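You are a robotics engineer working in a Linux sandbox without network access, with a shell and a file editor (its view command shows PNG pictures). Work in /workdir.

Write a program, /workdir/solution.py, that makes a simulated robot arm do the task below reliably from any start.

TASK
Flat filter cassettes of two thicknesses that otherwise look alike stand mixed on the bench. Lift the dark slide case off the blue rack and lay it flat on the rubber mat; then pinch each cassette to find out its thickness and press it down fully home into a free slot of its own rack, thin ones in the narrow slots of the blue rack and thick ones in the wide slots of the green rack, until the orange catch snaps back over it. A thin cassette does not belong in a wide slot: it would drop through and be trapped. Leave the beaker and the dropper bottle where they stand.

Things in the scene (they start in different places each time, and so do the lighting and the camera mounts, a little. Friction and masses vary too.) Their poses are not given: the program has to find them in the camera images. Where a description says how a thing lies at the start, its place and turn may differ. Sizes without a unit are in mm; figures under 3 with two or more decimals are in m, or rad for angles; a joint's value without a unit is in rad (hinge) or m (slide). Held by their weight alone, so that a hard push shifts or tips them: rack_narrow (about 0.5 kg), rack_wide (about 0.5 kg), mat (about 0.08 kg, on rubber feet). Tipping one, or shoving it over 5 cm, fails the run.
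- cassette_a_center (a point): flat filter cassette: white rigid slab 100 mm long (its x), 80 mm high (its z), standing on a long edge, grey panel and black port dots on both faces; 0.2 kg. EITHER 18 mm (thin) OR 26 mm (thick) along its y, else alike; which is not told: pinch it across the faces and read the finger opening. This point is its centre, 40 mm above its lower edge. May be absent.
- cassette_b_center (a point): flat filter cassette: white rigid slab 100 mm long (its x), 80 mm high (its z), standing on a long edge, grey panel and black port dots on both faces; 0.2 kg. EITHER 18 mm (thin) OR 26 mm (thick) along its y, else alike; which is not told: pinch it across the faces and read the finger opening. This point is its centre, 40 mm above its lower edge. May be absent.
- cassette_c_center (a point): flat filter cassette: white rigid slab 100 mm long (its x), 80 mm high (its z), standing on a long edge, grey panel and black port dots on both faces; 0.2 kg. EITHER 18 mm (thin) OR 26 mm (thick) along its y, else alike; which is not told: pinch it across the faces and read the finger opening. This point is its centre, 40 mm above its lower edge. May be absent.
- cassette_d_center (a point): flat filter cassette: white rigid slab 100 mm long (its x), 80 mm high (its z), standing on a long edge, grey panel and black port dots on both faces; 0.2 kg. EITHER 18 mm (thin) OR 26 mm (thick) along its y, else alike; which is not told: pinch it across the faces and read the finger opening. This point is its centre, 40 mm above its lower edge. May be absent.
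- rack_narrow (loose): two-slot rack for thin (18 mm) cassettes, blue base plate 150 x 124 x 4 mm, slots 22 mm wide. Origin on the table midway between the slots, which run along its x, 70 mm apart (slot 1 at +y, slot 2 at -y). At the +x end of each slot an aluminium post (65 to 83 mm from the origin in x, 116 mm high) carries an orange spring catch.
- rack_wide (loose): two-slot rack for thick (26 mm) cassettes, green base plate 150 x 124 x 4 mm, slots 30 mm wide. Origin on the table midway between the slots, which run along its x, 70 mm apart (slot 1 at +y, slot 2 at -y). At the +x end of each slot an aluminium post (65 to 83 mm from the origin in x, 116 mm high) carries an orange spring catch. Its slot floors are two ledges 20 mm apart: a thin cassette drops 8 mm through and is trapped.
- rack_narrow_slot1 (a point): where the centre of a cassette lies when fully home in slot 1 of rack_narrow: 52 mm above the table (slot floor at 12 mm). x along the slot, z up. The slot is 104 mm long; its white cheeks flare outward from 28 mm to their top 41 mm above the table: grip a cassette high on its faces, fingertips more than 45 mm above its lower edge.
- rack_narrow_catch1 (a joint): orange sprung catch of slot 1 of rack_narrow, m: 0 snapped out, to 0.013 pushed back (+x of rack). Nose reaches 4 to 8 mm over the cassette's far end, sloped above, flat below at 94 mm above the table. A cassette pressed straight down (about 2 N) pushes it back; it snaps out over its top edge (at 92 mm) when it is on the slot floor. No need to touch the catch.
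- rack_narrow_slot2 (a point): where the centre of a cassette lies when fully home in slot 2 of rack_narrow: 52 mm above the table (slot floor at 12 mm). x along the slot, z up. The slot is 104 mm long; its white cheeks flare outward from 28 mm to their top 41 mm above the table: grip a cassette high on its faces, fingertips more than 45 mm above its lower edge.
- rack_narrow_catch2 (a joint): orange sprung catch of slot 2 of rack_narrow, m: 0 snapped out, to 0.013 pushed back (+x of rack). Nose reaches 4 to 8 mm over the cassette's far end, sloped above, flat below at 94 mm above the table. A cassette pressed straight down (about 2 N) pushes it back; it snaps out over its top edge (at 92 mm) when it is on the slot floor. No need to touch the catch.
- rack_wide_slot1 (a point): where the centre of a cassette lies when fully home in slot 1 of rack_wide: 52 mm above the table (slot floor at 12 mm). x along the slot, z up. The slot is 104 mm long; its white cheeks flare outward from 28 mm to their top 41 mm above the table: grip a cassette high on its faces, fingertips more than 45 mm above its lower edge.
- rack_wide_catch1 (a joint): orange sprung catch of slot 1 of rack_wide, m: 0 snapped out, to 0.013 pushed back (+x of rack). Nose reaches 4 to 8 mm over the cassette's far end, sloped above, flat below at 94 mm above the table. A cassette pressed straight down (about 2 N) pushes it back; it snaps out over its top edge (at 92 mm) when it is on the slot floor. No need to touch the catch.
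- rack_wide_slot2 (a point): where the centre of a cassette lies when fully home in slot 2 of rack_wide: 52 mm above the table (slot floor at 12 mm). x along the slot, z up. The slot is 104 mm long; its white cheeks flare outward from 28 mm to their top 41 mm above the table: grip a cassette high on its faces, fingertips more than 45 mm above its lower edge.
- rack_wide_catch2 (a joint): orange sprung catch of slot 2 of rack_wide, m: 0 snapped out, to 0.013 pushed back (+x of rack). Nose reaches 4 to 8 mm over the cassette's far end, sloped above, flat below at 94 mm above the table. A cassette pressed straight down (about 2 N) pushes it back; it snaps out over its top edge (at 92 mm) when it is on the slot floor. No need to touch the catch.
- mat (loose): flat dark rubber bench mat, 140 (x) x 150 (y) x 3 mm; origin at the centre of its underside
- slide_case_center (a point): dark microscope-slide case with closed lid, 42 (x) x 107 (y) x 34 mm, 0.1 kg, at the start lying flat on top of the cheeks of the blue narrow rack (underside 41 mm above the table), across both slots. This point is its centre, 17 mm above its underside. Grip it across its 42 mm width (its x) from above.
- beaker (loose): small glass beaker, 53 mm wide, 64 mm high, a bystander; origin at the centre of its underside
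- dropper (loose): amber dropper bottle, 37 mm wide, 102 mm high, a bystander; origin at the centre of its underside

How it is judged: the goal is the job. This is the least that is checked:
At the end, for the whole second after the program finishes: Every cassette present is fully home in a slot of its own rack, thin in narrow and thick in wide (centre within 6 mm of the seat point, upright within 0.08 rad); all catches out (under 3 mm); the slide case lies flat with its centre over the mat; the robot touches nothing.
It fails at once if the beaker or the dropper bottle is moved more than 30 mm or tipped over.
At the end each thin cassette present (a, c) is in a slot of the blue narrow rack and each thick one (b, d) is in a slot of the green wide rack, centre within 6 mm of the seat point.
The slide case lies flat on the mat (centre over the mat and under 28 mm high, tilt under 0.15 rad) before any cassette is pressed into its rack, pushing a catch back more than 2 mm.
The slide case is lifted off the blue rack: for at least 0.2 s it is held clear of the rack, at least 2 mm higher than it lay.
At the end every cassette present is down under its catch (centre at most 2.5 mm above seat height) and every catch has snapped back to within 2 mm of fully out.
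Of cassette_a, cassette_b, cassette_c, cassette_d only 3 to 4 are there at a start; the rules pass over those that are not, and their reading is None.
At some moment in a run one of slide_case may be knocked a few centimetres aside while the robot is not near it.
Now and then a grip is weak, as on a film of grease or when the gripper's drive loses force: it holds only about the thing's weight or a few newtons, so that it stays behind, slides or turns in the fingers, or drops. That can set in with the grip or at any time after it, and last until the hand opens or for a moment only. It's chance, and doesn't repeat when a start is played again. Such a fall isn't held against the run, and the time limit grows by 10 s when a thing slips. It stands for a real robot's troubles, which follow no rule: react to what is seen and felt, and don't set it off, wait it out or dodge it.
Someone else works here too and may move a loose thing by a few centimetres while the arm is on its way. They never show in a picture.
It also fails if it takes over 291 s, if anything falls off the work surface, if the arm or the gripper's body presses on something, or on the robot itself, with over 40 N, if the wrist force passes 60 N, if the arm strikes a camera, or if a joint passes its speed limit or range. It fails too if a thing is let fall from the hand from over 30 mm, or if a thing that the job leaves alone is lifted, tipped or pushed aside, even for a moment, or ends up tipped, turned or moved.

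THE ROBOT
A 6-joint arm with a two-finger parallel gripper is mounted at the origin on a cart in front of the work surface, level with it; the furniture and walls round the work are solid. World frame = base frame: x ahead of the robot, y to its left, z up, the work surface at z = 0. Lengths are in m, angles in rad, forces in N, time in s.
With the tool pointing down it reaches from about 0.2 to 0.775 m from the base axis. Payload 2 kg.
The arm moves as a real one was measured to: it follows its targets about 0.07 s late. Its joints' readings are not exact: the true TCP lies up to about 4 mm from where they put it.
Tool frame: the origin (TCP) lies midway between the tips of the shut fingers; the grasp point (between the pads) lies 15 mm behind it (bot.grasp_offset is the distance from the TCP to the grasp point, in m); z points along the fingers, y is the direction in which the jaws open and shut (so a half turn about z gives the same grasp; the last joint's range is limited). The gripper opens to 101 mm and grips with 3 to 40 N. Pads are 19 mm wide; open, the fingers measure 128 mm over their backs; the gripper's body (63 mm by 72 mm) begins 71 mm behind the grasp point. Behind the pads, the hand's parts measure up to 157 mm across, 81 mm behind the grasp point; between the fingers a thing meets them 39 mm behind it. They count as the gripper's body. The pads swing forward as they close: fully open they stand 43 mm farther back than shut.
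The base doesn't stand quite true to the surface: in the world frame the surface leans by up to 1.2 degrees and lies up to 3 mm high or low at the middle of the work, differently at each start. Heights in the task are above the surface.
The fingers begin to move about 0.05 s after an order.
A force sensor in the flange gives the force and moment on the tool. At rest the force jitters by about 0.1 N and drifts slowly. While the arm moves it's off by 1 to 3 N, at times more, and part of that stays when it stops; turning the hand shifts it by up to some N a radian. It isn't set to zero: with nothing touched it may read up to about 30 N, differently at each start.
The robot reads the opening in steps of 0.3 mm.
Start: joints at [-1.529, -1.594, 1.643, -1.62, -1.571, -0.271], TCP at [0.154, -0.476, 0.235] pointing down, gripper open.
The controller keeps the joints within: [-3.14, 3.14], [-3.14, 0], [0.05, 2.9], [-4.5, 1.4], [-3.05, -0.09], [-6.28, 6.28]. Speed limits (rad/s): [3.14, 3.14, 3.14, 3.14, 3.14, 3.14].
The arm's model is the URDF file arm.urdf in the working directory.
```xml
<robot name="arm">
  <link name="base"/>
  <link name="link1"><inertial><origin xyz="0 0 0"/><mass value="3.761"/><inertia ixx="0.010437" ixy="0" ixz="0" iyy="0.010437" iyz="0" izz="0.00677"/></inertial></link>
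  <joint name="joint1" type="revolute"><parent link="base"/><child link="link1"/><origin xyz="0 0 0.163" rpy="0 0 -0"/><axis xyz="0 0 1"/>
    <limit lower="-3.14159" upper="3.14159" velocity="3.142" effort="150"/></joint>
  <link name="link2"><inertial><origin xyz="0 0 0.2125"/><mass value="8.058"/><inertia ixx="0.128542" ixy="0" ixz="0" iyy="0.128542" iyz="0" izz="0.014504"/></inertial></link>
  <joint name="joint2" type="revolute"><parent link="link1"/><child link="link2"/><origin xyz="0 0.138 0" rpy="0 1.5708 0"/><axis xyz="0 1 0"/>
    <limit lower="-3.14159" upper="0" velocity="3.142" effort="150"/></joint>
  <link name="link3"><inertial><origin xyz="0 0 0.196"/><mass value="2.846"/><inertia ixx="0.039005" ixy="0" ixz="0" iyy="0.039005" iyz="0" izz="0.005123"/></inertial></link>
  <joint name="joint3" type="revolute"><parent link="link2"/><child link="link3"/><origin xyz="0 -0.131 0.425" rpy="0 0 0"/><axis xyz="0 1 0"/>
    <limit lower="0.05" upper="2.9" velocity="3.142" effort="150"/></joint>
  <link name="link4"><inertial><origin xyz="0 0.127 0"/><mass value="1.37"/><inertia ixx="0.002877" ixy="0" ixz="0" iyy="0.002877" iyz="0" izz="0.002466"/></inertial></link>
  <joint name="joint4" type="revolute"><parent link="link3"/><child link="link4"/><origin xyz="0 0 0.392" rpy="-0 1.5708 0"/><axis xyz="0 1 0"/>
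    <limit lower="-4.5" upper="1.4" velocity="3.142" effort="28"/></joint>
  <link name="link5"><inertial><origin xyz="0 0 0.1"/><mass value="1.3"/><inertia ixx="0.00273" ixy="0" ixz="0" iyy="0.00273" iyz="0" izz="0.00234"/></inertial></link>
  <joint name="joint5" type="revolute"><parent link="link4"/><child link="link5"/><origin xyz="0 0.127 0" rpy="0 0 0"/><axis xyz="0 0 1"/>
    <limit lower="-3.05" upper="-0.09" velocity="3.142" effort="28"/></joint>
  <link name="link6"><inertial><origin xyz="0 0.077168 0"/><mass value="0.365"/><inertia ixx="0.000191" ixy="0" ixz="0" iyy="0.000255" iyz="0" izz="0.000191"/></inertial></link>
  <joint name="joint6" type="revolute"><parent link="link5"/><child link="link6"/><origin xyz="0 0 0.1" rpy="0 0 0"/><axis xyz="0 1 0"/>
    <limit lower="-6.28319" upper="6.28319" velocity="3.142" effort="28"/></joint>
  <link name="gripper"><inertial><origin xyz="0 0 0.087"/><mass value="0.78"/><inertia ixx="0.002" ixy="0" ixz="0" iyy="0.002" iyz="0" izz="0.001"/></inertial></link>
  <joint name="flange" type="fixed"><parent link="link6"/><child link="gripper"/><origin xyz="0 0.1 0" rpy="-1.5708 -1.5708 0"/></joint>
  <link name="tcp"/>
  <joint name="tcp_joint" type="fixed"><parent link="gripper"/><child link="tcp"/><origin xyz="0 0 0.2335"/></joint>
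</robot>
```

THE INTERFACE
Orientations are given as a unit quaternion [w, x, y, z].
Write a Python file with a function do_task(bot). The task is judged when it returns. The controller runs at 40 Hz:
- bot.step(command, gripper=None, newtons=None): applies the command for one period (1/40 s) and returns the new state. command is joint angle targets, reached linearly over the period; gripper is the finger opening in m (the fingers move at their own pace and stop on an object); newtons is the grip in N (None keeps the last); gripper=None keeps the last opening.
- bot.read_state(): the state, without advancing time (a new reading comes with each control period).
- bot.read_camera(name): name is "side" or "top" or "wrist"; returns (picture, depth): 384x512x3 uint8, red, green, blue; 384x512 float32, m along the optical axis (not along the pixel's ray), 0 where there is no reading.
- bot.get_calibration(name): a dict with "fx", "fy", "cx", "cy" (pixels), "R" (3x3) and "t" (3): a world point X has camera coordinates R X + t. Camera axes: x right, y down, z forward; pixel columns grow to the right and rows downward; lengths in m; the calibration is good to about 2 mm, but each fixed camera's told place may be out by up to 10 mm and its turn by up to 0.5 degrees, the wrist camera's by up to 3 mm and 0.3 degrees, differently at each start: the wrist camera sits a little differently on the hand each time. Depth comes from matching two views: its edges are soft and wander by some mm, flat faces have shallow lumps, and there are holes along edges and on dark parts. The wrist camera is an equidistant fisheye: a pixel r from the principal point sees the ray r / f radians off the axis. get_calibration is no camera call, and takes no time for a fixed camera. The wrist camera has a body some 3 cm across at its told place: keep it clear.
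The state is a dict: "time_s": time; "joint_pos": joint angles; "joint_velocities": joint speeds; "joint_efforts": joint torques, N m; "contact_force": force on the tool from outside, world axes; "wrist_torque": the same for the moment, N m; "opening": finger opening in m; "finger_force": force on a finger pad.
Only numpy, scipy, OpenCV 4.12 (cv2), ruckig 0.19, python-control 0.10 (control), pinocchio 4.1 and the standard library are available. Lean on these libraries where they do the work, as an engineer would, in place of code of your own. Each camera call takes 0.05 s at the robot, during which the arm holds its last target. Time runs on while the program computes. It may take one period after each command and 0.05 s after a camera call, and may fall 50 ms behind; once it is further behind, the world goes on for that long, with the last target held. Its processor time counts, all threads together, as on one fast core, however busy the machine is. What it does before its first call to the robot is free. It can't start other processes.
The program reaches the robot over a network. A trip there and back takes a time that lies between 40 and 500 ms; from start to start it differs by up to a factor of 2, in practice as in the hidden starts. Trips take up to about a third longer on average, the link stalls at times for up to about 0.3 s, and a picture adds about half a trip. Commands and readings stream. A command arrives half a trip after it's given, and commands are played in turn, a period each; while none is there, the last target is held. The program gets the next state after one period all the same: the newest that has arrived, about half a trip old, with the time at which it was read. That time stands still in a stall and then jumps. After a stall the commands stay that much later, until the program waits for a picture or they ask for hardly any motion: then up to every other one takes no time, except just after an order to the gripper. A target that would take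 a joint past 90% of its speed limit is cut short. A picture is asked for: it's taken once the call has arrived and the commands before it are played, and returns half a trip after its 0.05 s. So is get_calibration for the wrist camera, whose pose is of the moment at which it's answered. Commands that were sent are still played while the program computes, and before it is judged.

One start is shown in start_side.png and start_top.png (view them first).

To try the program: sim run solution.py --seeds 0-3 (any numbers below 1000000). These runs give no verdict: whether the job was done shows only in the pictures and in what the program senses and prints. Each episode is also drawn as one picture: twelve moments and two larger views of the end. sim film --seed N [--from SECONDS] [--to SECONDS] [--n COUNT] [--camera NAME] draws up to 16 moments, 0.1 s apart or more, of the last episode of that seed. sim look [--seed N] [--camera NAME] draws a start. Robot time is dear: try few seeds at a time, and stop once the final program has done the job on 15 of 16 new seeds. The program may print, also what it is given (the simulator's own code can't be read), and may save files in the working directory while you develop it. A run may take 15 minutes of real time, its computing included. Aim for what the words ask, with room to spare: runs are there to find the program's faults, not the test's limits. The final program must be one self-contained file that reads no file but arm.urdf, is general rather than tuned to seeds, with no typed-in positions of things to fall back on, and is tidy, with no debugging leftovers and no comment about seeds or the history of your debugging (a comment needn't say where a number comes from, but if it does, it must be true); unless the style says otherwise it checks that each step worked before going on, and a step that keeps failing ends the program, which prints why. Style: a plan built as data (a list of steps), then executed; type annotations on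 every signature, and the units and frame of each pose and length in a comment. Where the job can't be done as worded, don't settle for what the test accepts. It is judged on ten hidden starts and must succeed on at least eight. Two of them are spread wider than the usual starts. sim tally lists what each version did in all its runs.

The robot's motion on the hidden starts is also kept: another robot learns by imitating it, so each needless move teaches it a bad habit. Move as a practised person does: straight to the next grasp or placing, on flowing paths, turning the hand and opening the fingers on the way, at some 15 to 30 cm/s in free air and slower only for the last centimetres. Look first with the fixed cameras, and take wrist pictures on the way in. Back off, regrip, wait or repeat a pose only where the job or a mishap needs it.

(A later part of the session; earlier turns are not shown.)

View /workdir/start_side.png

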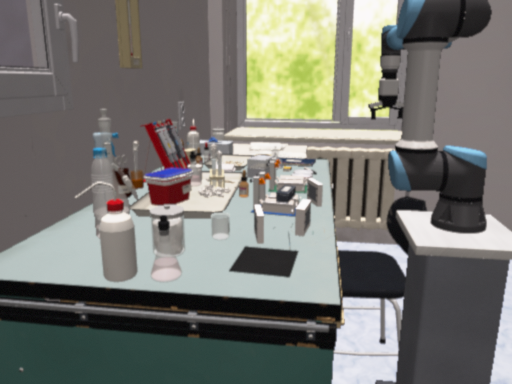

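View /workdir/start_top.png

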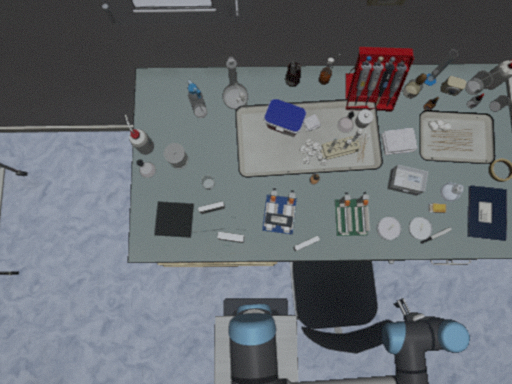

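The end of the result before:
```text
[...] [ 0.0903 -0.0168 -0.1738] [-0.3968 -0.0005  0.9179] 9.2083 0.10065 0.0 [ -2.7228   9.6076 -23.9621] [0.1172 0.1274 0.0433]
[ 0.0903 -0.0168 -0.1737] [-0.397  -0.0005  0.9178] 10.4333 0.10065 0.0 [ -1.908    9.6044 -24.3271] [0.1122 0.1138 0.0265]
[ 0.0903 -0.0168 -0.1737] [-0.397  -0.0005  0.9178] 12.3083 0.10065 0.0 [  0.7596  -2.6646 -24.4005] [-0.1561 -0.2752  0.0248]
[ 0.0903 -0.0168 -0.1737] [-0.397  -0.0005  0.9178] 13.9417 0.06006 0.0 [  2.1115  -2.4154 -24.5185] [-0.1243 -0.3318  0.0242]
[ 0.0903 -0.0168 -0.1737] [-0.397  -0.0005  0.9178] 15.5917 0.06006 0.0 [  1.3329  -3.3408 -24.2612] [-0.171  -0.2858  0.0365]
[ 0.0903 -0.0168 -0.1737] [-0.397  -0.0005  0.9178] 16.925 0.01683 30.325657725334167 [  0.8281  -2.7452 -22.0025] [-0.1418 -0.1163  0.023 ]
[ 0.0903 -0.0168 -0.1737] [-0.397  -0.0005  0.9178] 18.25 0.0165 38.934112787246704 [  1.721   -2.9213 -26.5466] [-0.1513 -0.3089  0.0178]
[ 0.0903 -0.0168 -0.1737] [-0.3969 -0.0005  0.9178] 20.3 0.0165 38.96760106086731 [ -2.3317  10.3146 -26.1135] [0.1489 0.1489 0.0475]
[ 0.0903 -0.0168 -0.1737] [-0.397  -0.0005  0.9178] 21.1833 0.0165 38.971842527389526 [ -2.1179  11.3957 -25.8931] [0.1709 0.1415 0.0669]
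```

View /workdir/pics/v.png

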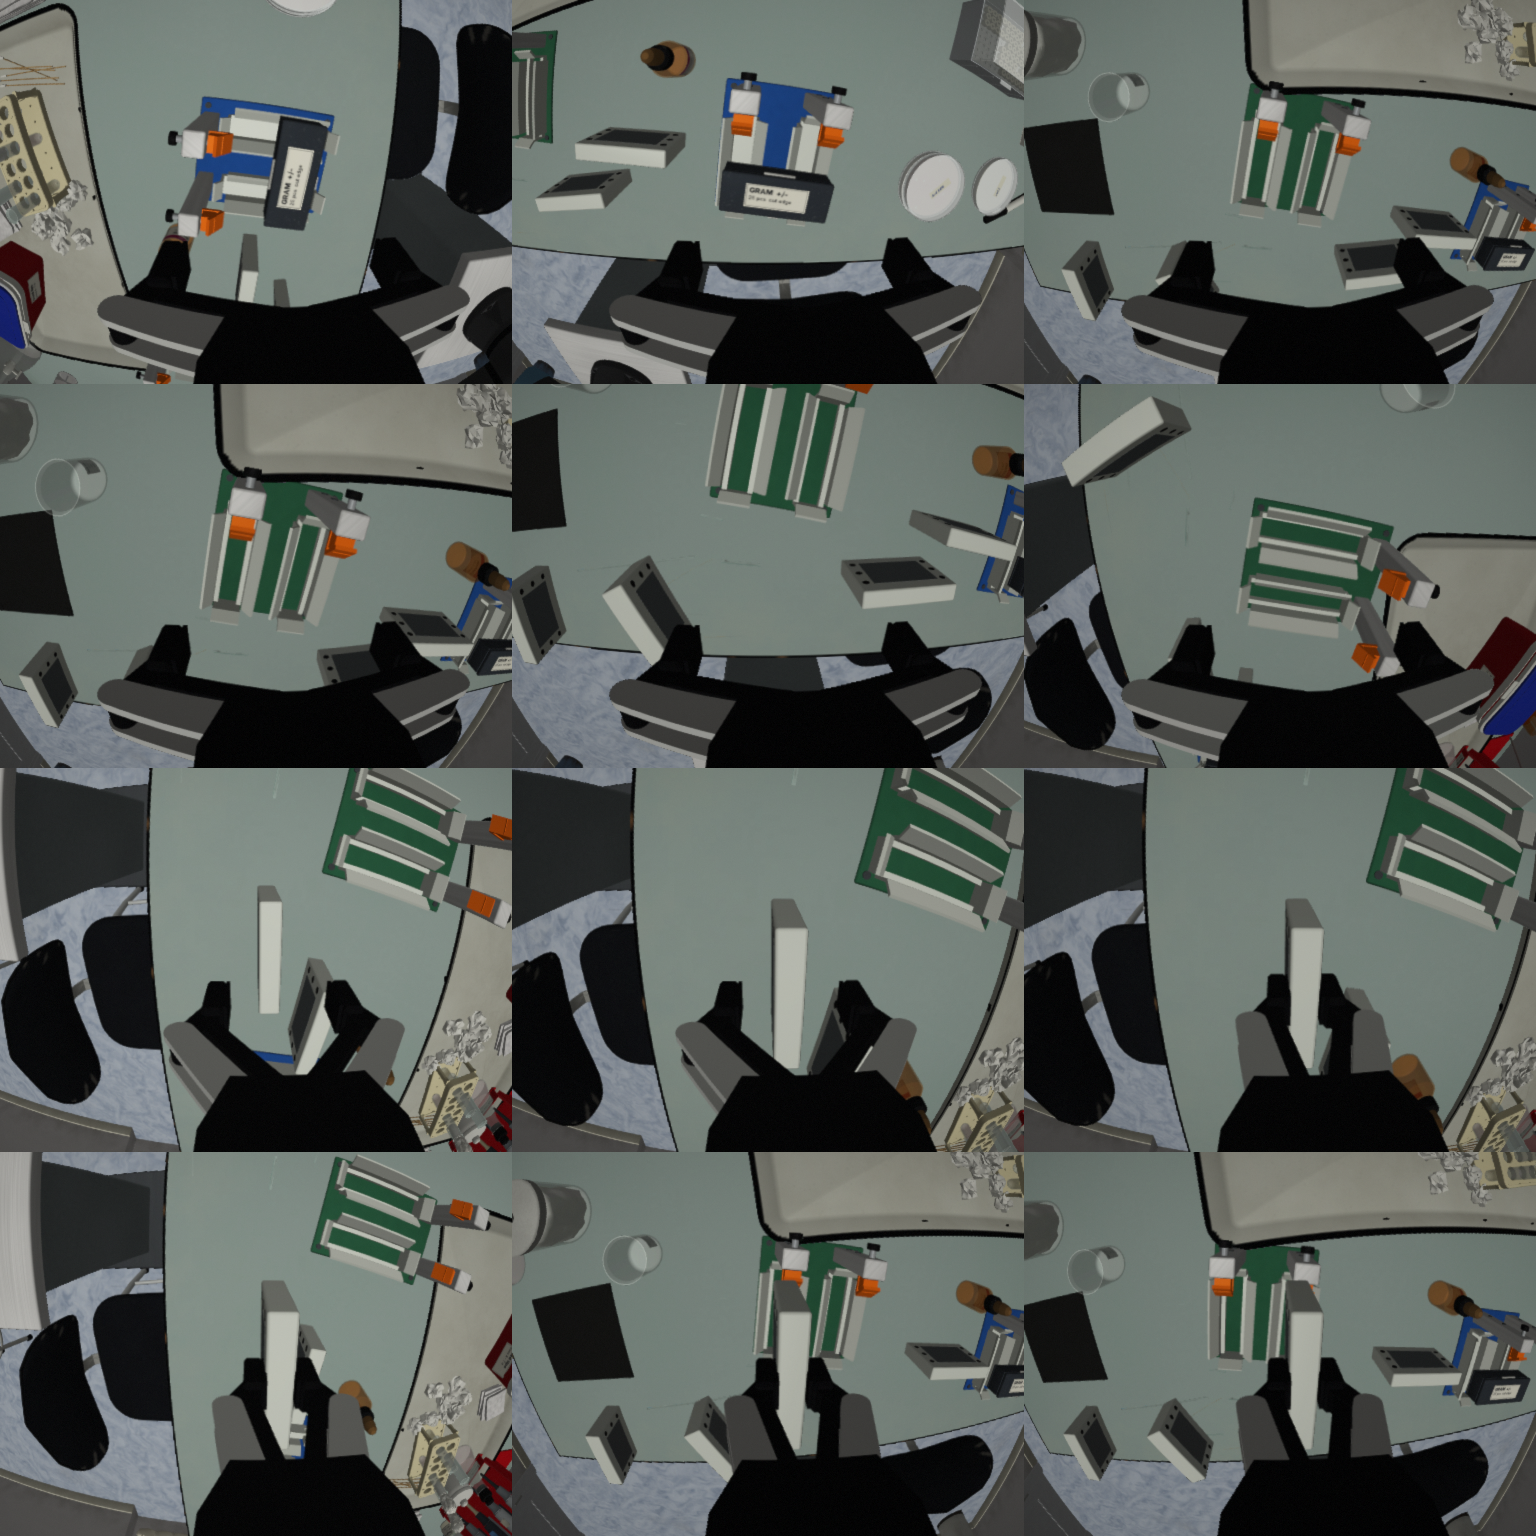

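```bash
cd /workdir; cat > dev/v3.py <<'E'
import pickle,numpy as np,cv2
import matplotlib; matplotlib.use('Agg'); import matplotlib.pyplot as plt
log,p=pickle.load(open('data/tour.pkl','rb'))
def cloud(dp,c):
    v,u=np.mgrid[:384,:512]
    x=(u-c['cx'])/c['fx'];y=(v-c['cy'])/c['fy'];r=np.hypot(x,y);k=np.tan(r)/r
    return (np.dstack([x*k*dp,y*k*dp,dp])-c['t'])@c['R']
fig,a=plt.subplots(4,2,figsize=(18,24))
for i,(im,dp,c,s,T) in enumerate(p):
    P=cloud(dp,c);m=(dp>0)&(abs(P[...,2])<.03)&(np.hypot(*(P[...,:2]-T[:2,3]).transpose(2,0,1))<.22)
    Q=P[m];k=np.ones(len(Q),bool)
    for t in(.01,.005,.003,.002,.002):
        A=np.c_[Q[:,:2]-[.5,0],np.ones(len(Q))];w=np.linalg.lstsq(A[k],Q[k,2],rcond=None)[0];r=Q[:,2]-A@w;k=abs(r)<t
    print(w.round(4),r[k].std().round(4), (w@np.r_[T[:2,3]-[.5,0],1]).round(4))
    z=P[...,2]-(P[...,:2]-[.5,0])@w[:2]-w[2];z[dp==0]=np.nan
    if i in(0,3,5,10):
        j=(0,3,5,10).index(i);a[j,0].imshow(np.clip(im*1.4,0,255).astype('u1'));a[j,1].imshow(z,vmin=-.01,vmax=.13 if i!=10 else .22,cmap='turbo')
        for k in a[j]:
            k.set_xlim(160,420);k.set_ylim(*[(250,80),(260,70),(300,100),(300,70)][j])
plt.tight_layout();plt.savefig('pics/v.png',dpi=85)
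E
python dev/v3.py
```

View /workdir/pics/v.png

```text
[0.0084 0.0088 0.0079] 0.0008 0.0051
[0.001  0.0117 0.009 ] 0.0008 0.0051
[0.0069 0.0117 0.0085] 0.0009 0.0095
[0.0079 0.0116 0.0081] 0.0009 0.0093
[0.0024 0.0141 0.0079] 0.0007 0.0081
[0.001  0.006  0.0087] 0.0008 0.009
[-0.      0.0058  0.0075] 0.0007 0.0069
[-0.0001  0.0061  0.007 ] 0.0007 0.0064
[-0.0003  0.006   0.007 ] 0.0007 0.0064
[-0.0003  0.0061  0.008 ] 0.0008 0.0074
[0.0071 0.0122 0.0084] 0.0009 0.0099
[0.0095 0.0126 0.0083] 0.0009 0.0092
```

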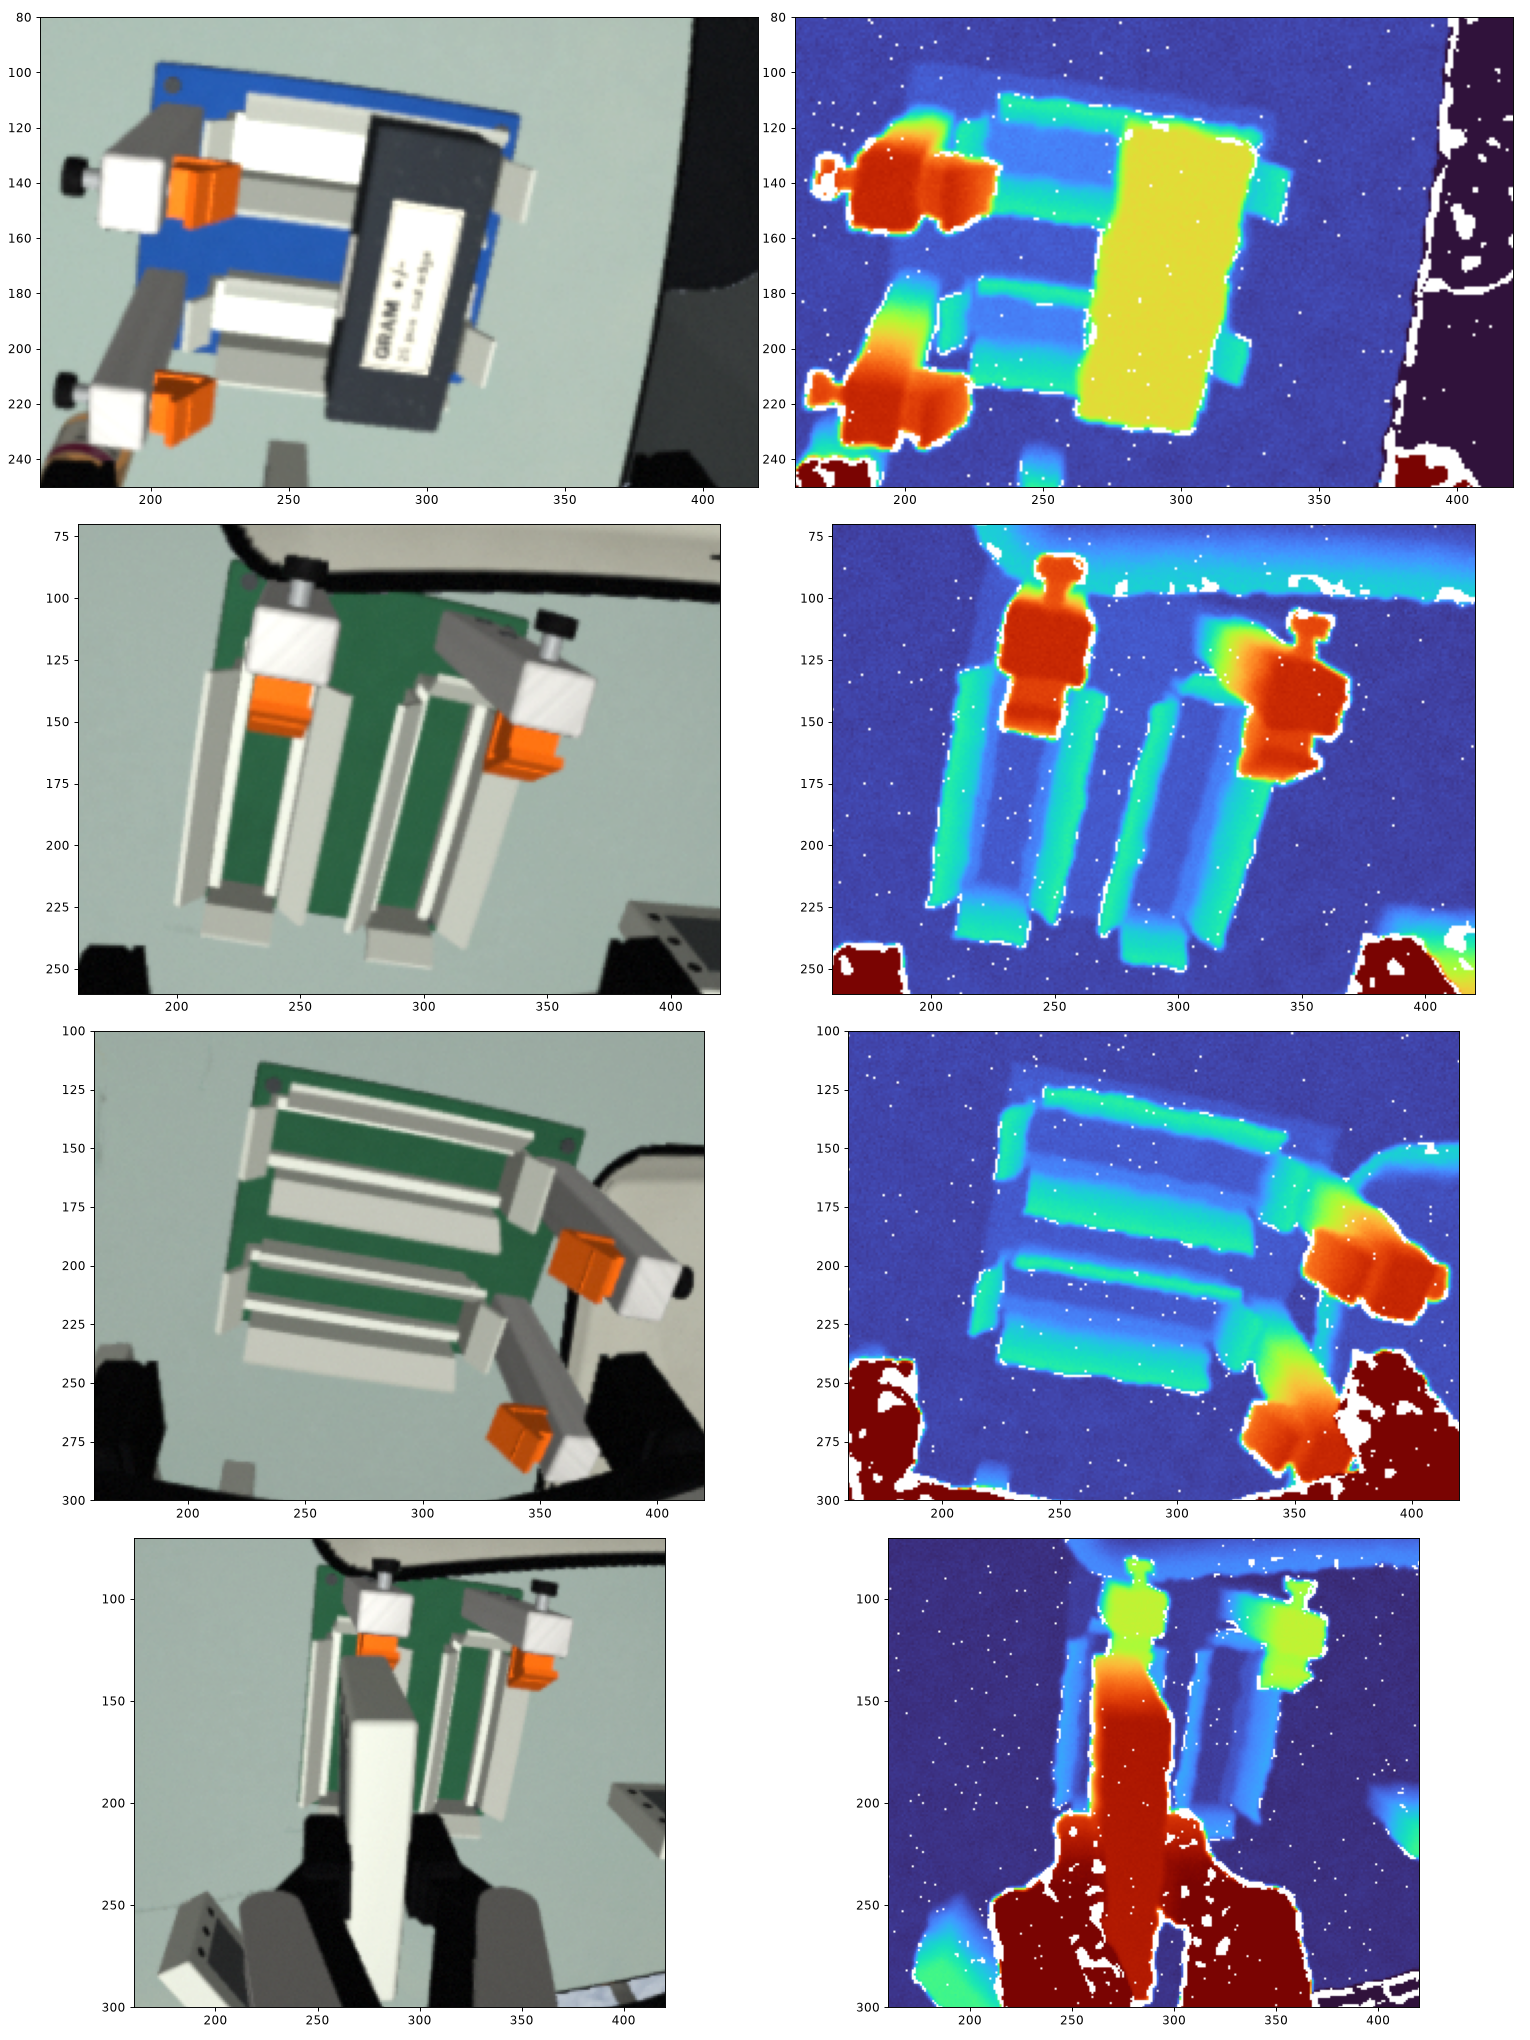

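```bash
cd /workdir; cat > dev/v4.py <<'E'
import pickle,numpy as np,cv2
import matplotlib; matplotlib.use('Agg'); import matplotlib.pyplot as plt
from scipy.spatial.transform import Rotation as Ro
log,p=pickle.load(open('data/tour.pkl','rb'))
def rays(c):
    v,u=np.mgrid[:384,:512]
    x=(u-c['cx'])/c['fx'];y=(v-c['cy'])/c['fy'];r=np.hypot(x,y);k=np.tan(r)/r
    return np.dstack([x*k,y*k,0*x+1])
fig,a=plt.subplots(4,3,figsize=(24,24))
for j,i in enumerate((0,1,3,5)):
    im,dp,c,s,T=p[i]
    P=(rays(c)*dp[...,None]-c['t'])@c['R'];m=(dp>0)&(abs(P[...,2])<.03)&(np.hypot(*(P[...,:2]-T[:2,3]).transpose(2,0,1))<.22)
    Q=P[m];k=np.ones(len(Q),bool)
    for t in(.01,.005,.003,.002,.002):
        A=np.c_[Q[:,:2],np.ones(len(Q))];w=np.linalg.lstsq(A[k],Q[k,2],rcond=None)[0];r=Q[:,2]-A@w;k=abs(r)<t
    Rb=Ro.from_rotvec([w[1],-w[0],0]).as_matrix()
    P=(P-[0,0,w[2]])@Rb; o=(-c['R'].T@c['t']-[0,0,w[2]])@Rb; D=rays(c)@c['R']@Rb
    near=(dp>0)&(np.hypot(*(P[...,:2]-T[:2,3]).transpose(2,0,1))<.13)
    top=near&(abs(P[...,2]-.116)<.006)&(im.min(2)>140)
    n,l,st,ce=cv2.connectedComponentsWithStats(top.astype('u1'))
    ids=np.argsort(-st[1:,4])[:2]+1
    H=o+D*((.116-o[2])/D[...,2])[...,None]
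    cs=sorted([H[l==k].mean(0) for k in ids],key=lambda x:x[1]);print([np.median(P[l==k][:,2]) for k in ids],np.linalg.norm(cs[0]-cs[1]))
    y=cs[1]-cs[0];yaw=np.arctan2(y[1],y[0])-np.pi/2;R=Ro.from_euler('z',yaw).as_matrix();org=(cs[0]+cs[1])/2-R@[.074,0,.116];print(org,yaw)
    L=(P-org)@R*1000;C=im/255.*1.3;C=C.clip(0,1)
    m=near&(abs(L[...,0])<110)&(abs(L[...,1])<75)&(L[...,2]<130)
    mm=m&(L[...,0]>(10 if j<2 else -40))&(L[...,0]<40);a[j,0].scatter(L[mm][:,1],L[mm][:,2],c=C[mm]*.7,s=5)
    mm=m&(abs(abs(L[...,1])-35)<6);a[j,1].scatter(L[mm][:,0],L[mm][:,2],c=C[mm]*.8,s=5)
    a[j,2].scatter(L[m][:,0],L[m][:,1],c=C[m],s=16)
    for k in a[j]: k.set_aspect('equal');k.xaxis.set_major_locator(plt.MultipleLocator(10));k.yaxis.set_major_locator(plt.MultipleLocator(10));k.grid(alpha=.4)
plt.tight_layout();plt.savefig('pics/v.png',dpi=80)
E
python dev/v4.py
```

View /workdir/pics/v.png

```text
[np.float64(0.11539432411031461), np.float64(0.11520762605812235)] 0.06830319910839083
[ 5.10349067e-01 -3.30010709e-01 -3.19189120e-16] -0.13734466252513133
[np.float64(0.1152989687976406), np.float64(0.11545382653979218)] 0.06842692415456061
[ 5.09369431e-01 -3.28510338e-01 -3.19189120e-16] -0.1390833800115605
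[np.float64(0.11474200886700917), np.float64(0.11457618046209996)] 0.06835301288826132
[ 6.12685448e-01  1.52620715e-02 -3.05311332e-16] -0.18432911364316107
[np.float64(0.11503183213572717), np.float64(0.11514513129615522)] 0.06847874645213187
[ 6.10433447e-01  1.51228881e-02 -3.19189120e-16] -0.19048960685210448
```

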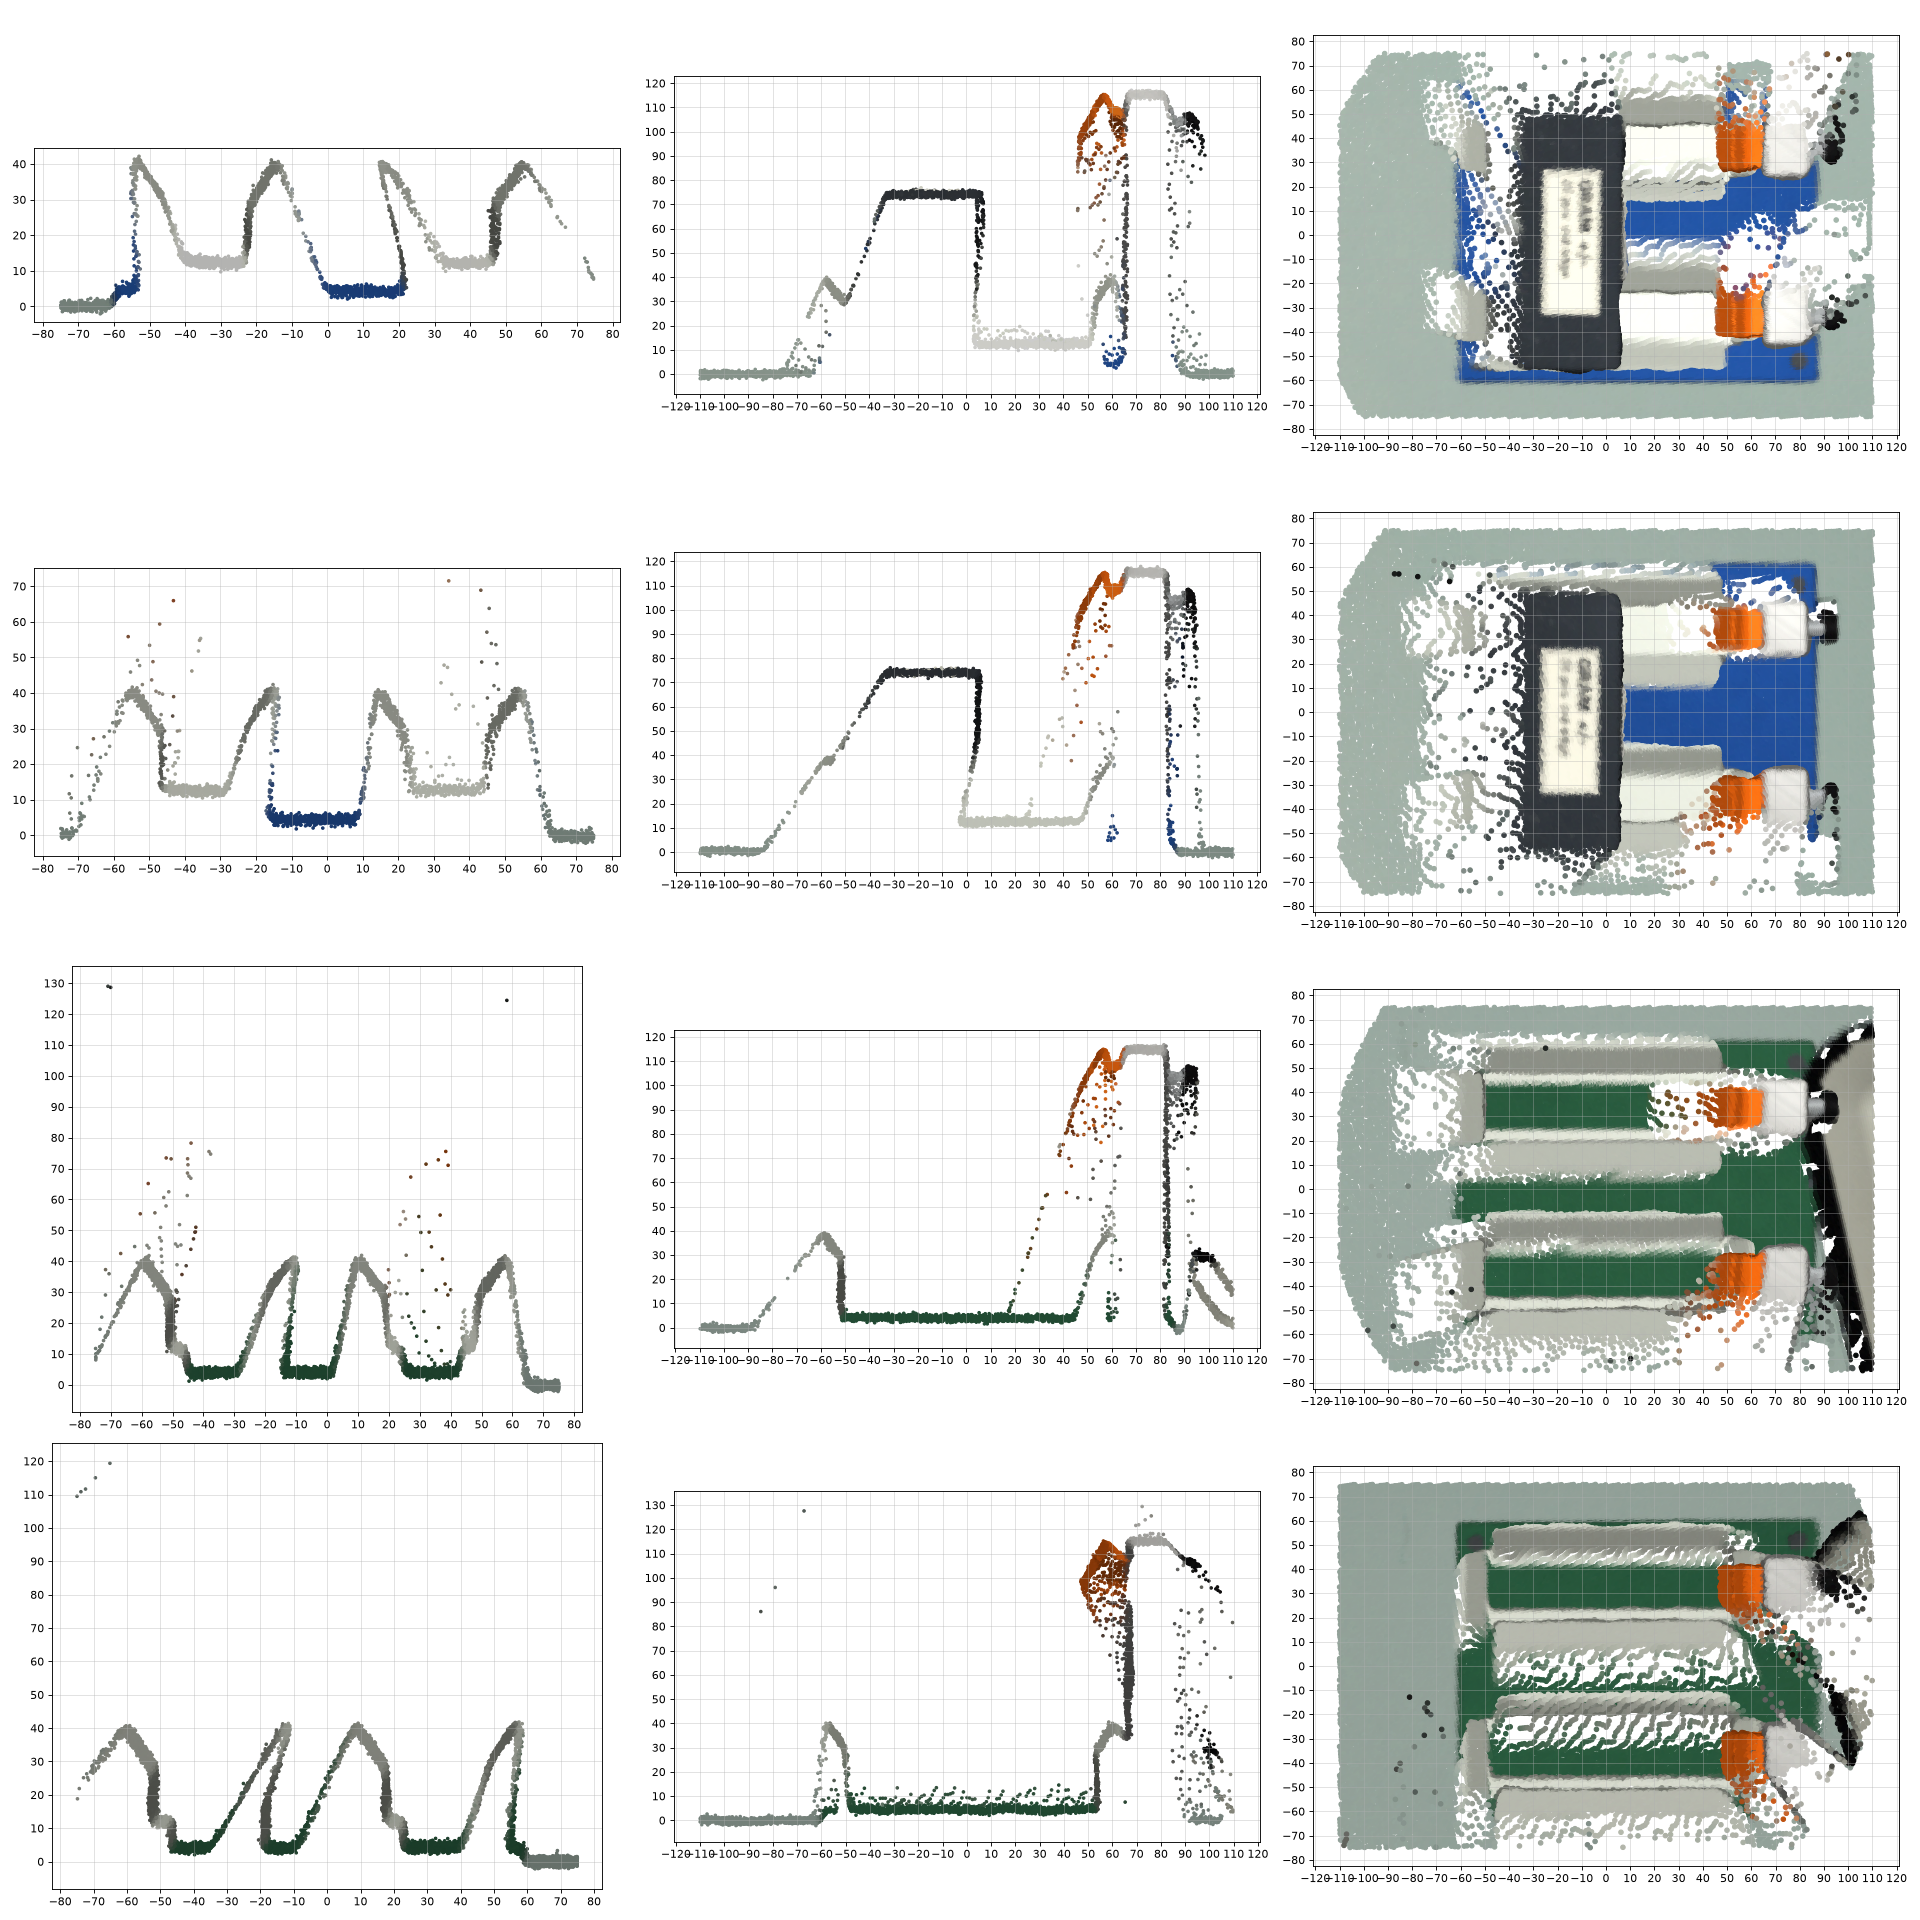

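```bash
cd /workdir; cat > dev/v5.py <<'E'
import pickle,numpy as np,cv2
import matplotlib; matplotlib.use('Agg'); import matplotlib.pyplot as plt
log,p=pickle.load(open('data/tour.pkl','rb'))
def rays(c):
    v,u=np.mgrid[:384,:512]
    x=(u-c['cx'])/c['fx'];y=(v-c['cy'])/c['fy'];r=np.hypot(x,y);k=np.tan(r)/r
    return np.dstack([x*k,y*k,0*x+1])
fig,a=plt.subplots(4,3,figsize=(24,22))
for j,i in enumerate((2,6,9)):
    im,dp,c,s,T=p[i]
    P=((rays(c)*dp[...,None]-c['t'])@c['R']-T[:3,3])@T[:3,:3]*1000
    m=(dp>0)&(P[...,2]<(70 if j==2 else 10))&(abs(P[...,1])<90)&(abs(P[...,0])<70);C=im/255.*.9
    a[0,j].scatter(P[m][:,1],-P[m][:,2],c=C[m],s=3);a[1,j].scatter(P[m][:,0],-P[m][:,2],c=C[m],s=3)
    for k in a[:2,j]: k.set_aspect('equal');k.xaxis.set_major_locator(plt.MultipleLocator(10));k.yaxis.set_major_locator(plt.MultipleLocator(10));k.grid(alpha=.4)
t=[s['time_s'] for q,s in log]
import sys;sys.path.insert(0,'dev');from tour import fk
Rs=[fk(s['joint_pos'])[:3,:3] for q,s in log]
a[2,0].plot(t,[s['opening'] for q,s in log],'.');a[2,1].plot(t,[s['finger_force'] for q,s in log],'.')
F=np.array([R.T@s['contact_force'] for R,(q,s) in zip(Rs,log)]);a[2,2].plot(t,F-F[0])
F=np.array([R.T@s['wrist_torque'] for R,(q,s) in zip(Rs,log)]);a[3,2].plot(t,F-F[0])
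a[3,0].plot(t,[fk(q)[:3,3]-fk(s['joint_pos'])[:3,3] for q,s in log]);a[3,1].plot(np.diff(t),'.')
for k in a[2,:2]:k.set_xlim(12,18);k.grid()
plt.tight_layout();plt.savefig('pics/v.png',dpi=80)
E
python dev/v5.py
```

View /workdir/pics/v.png

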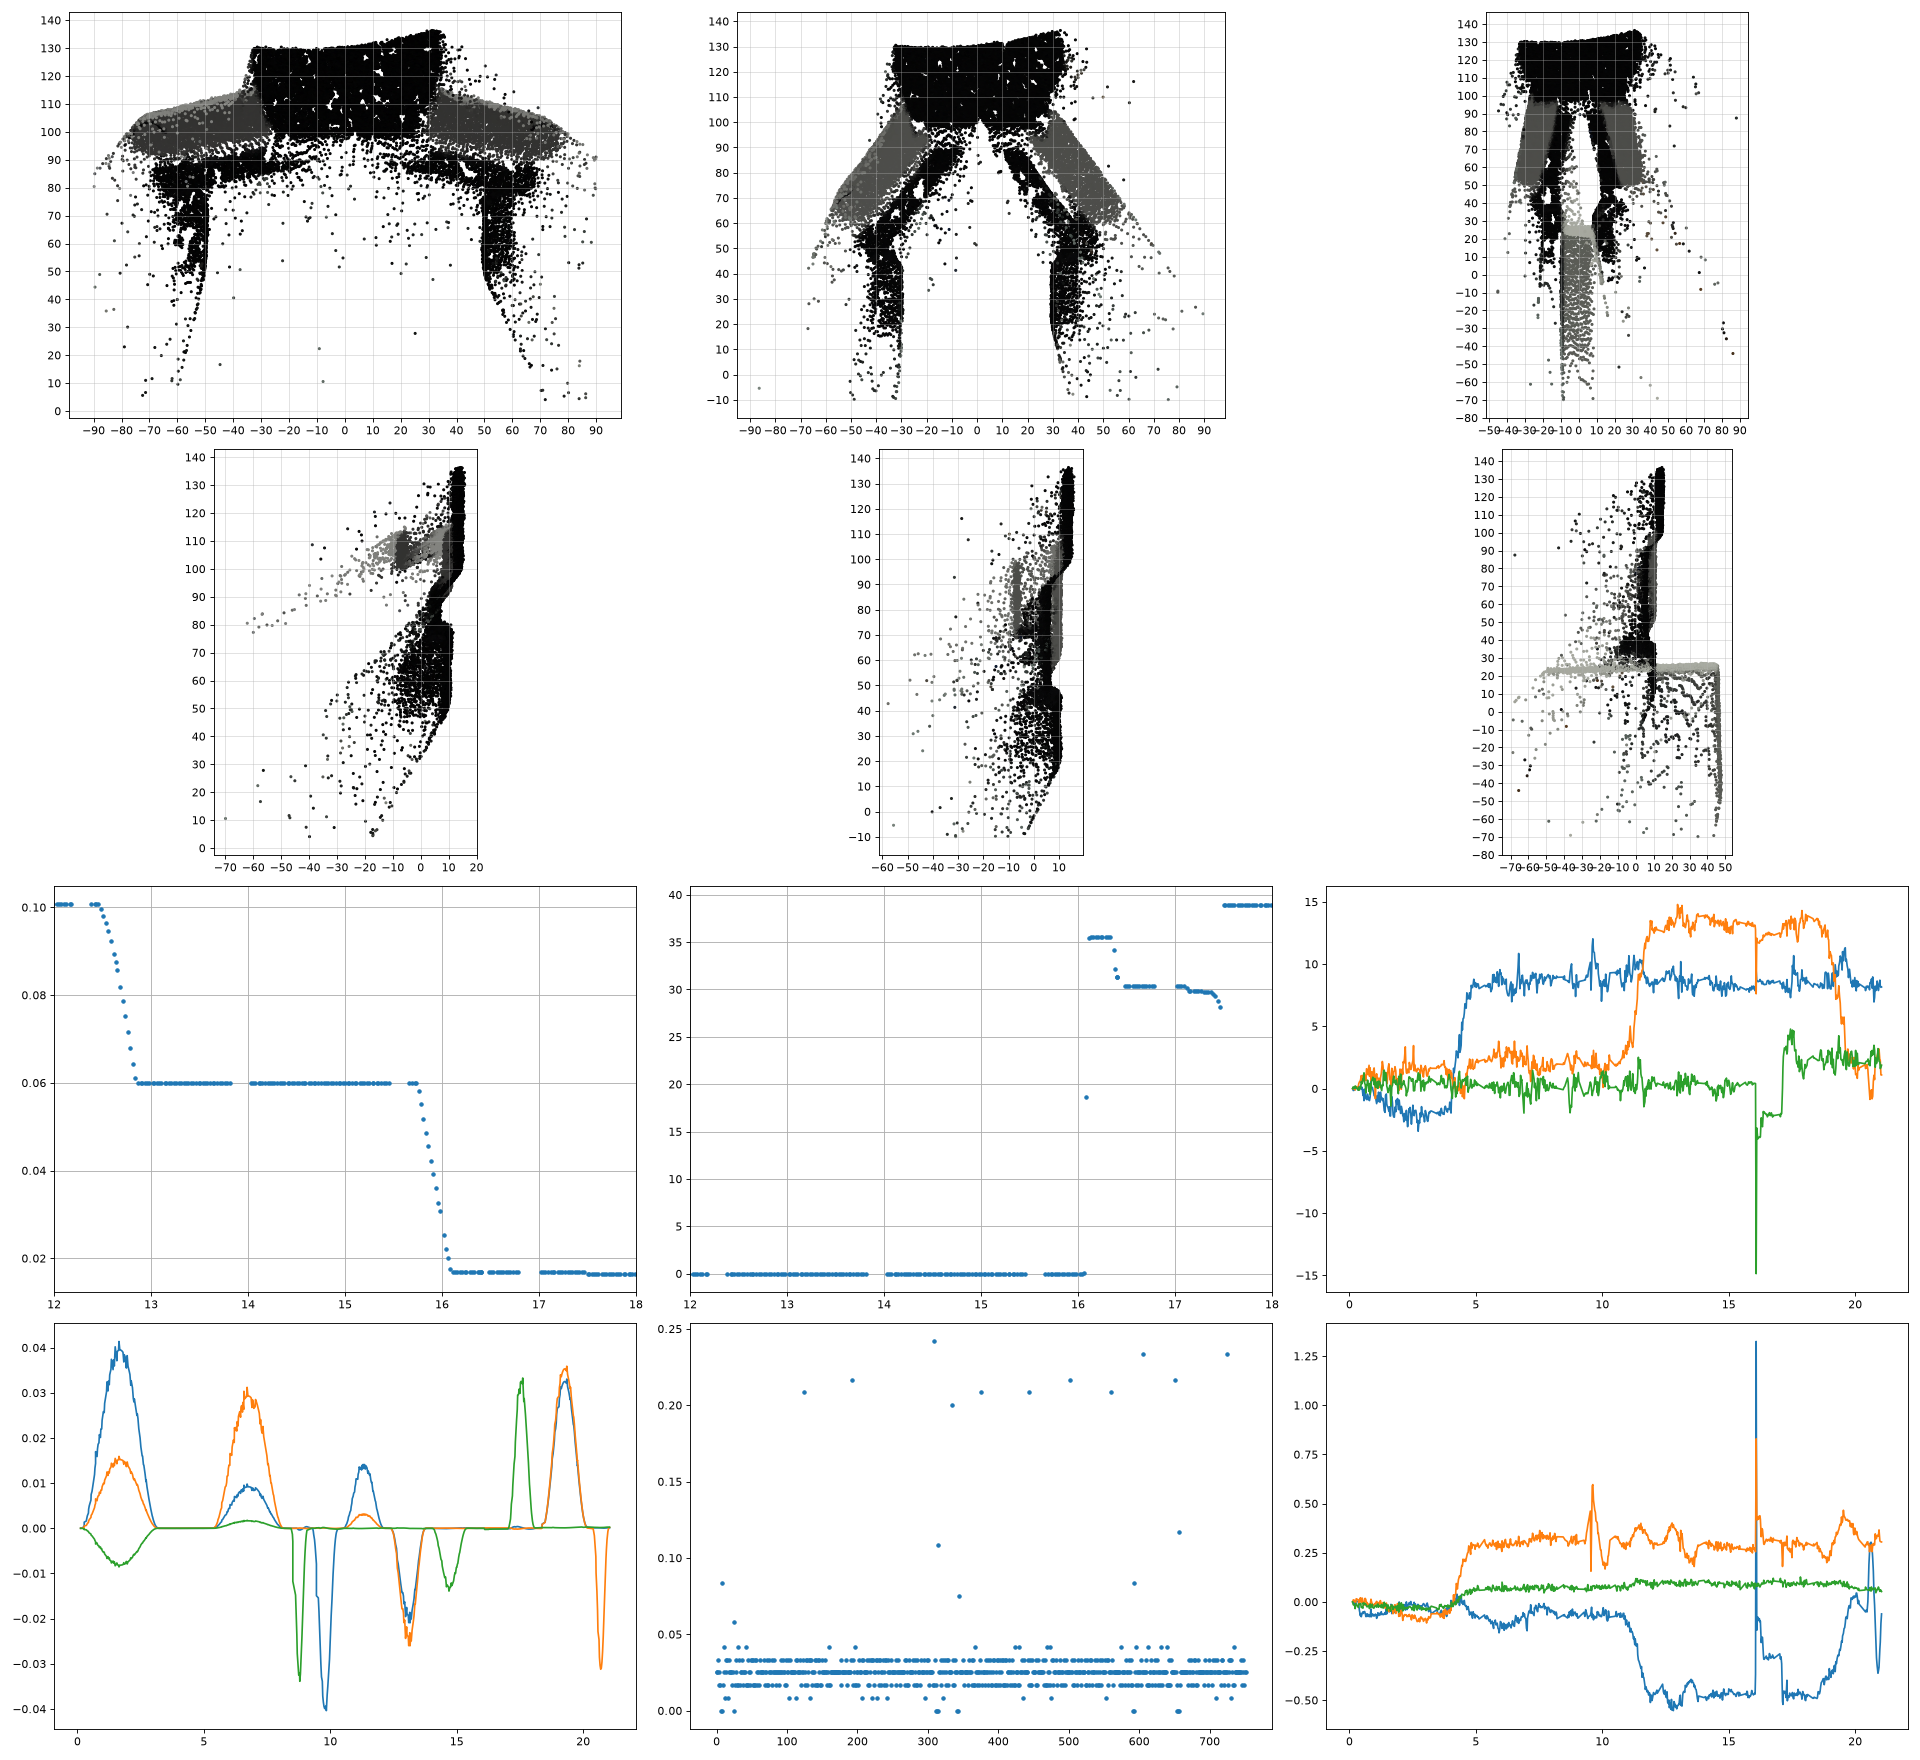

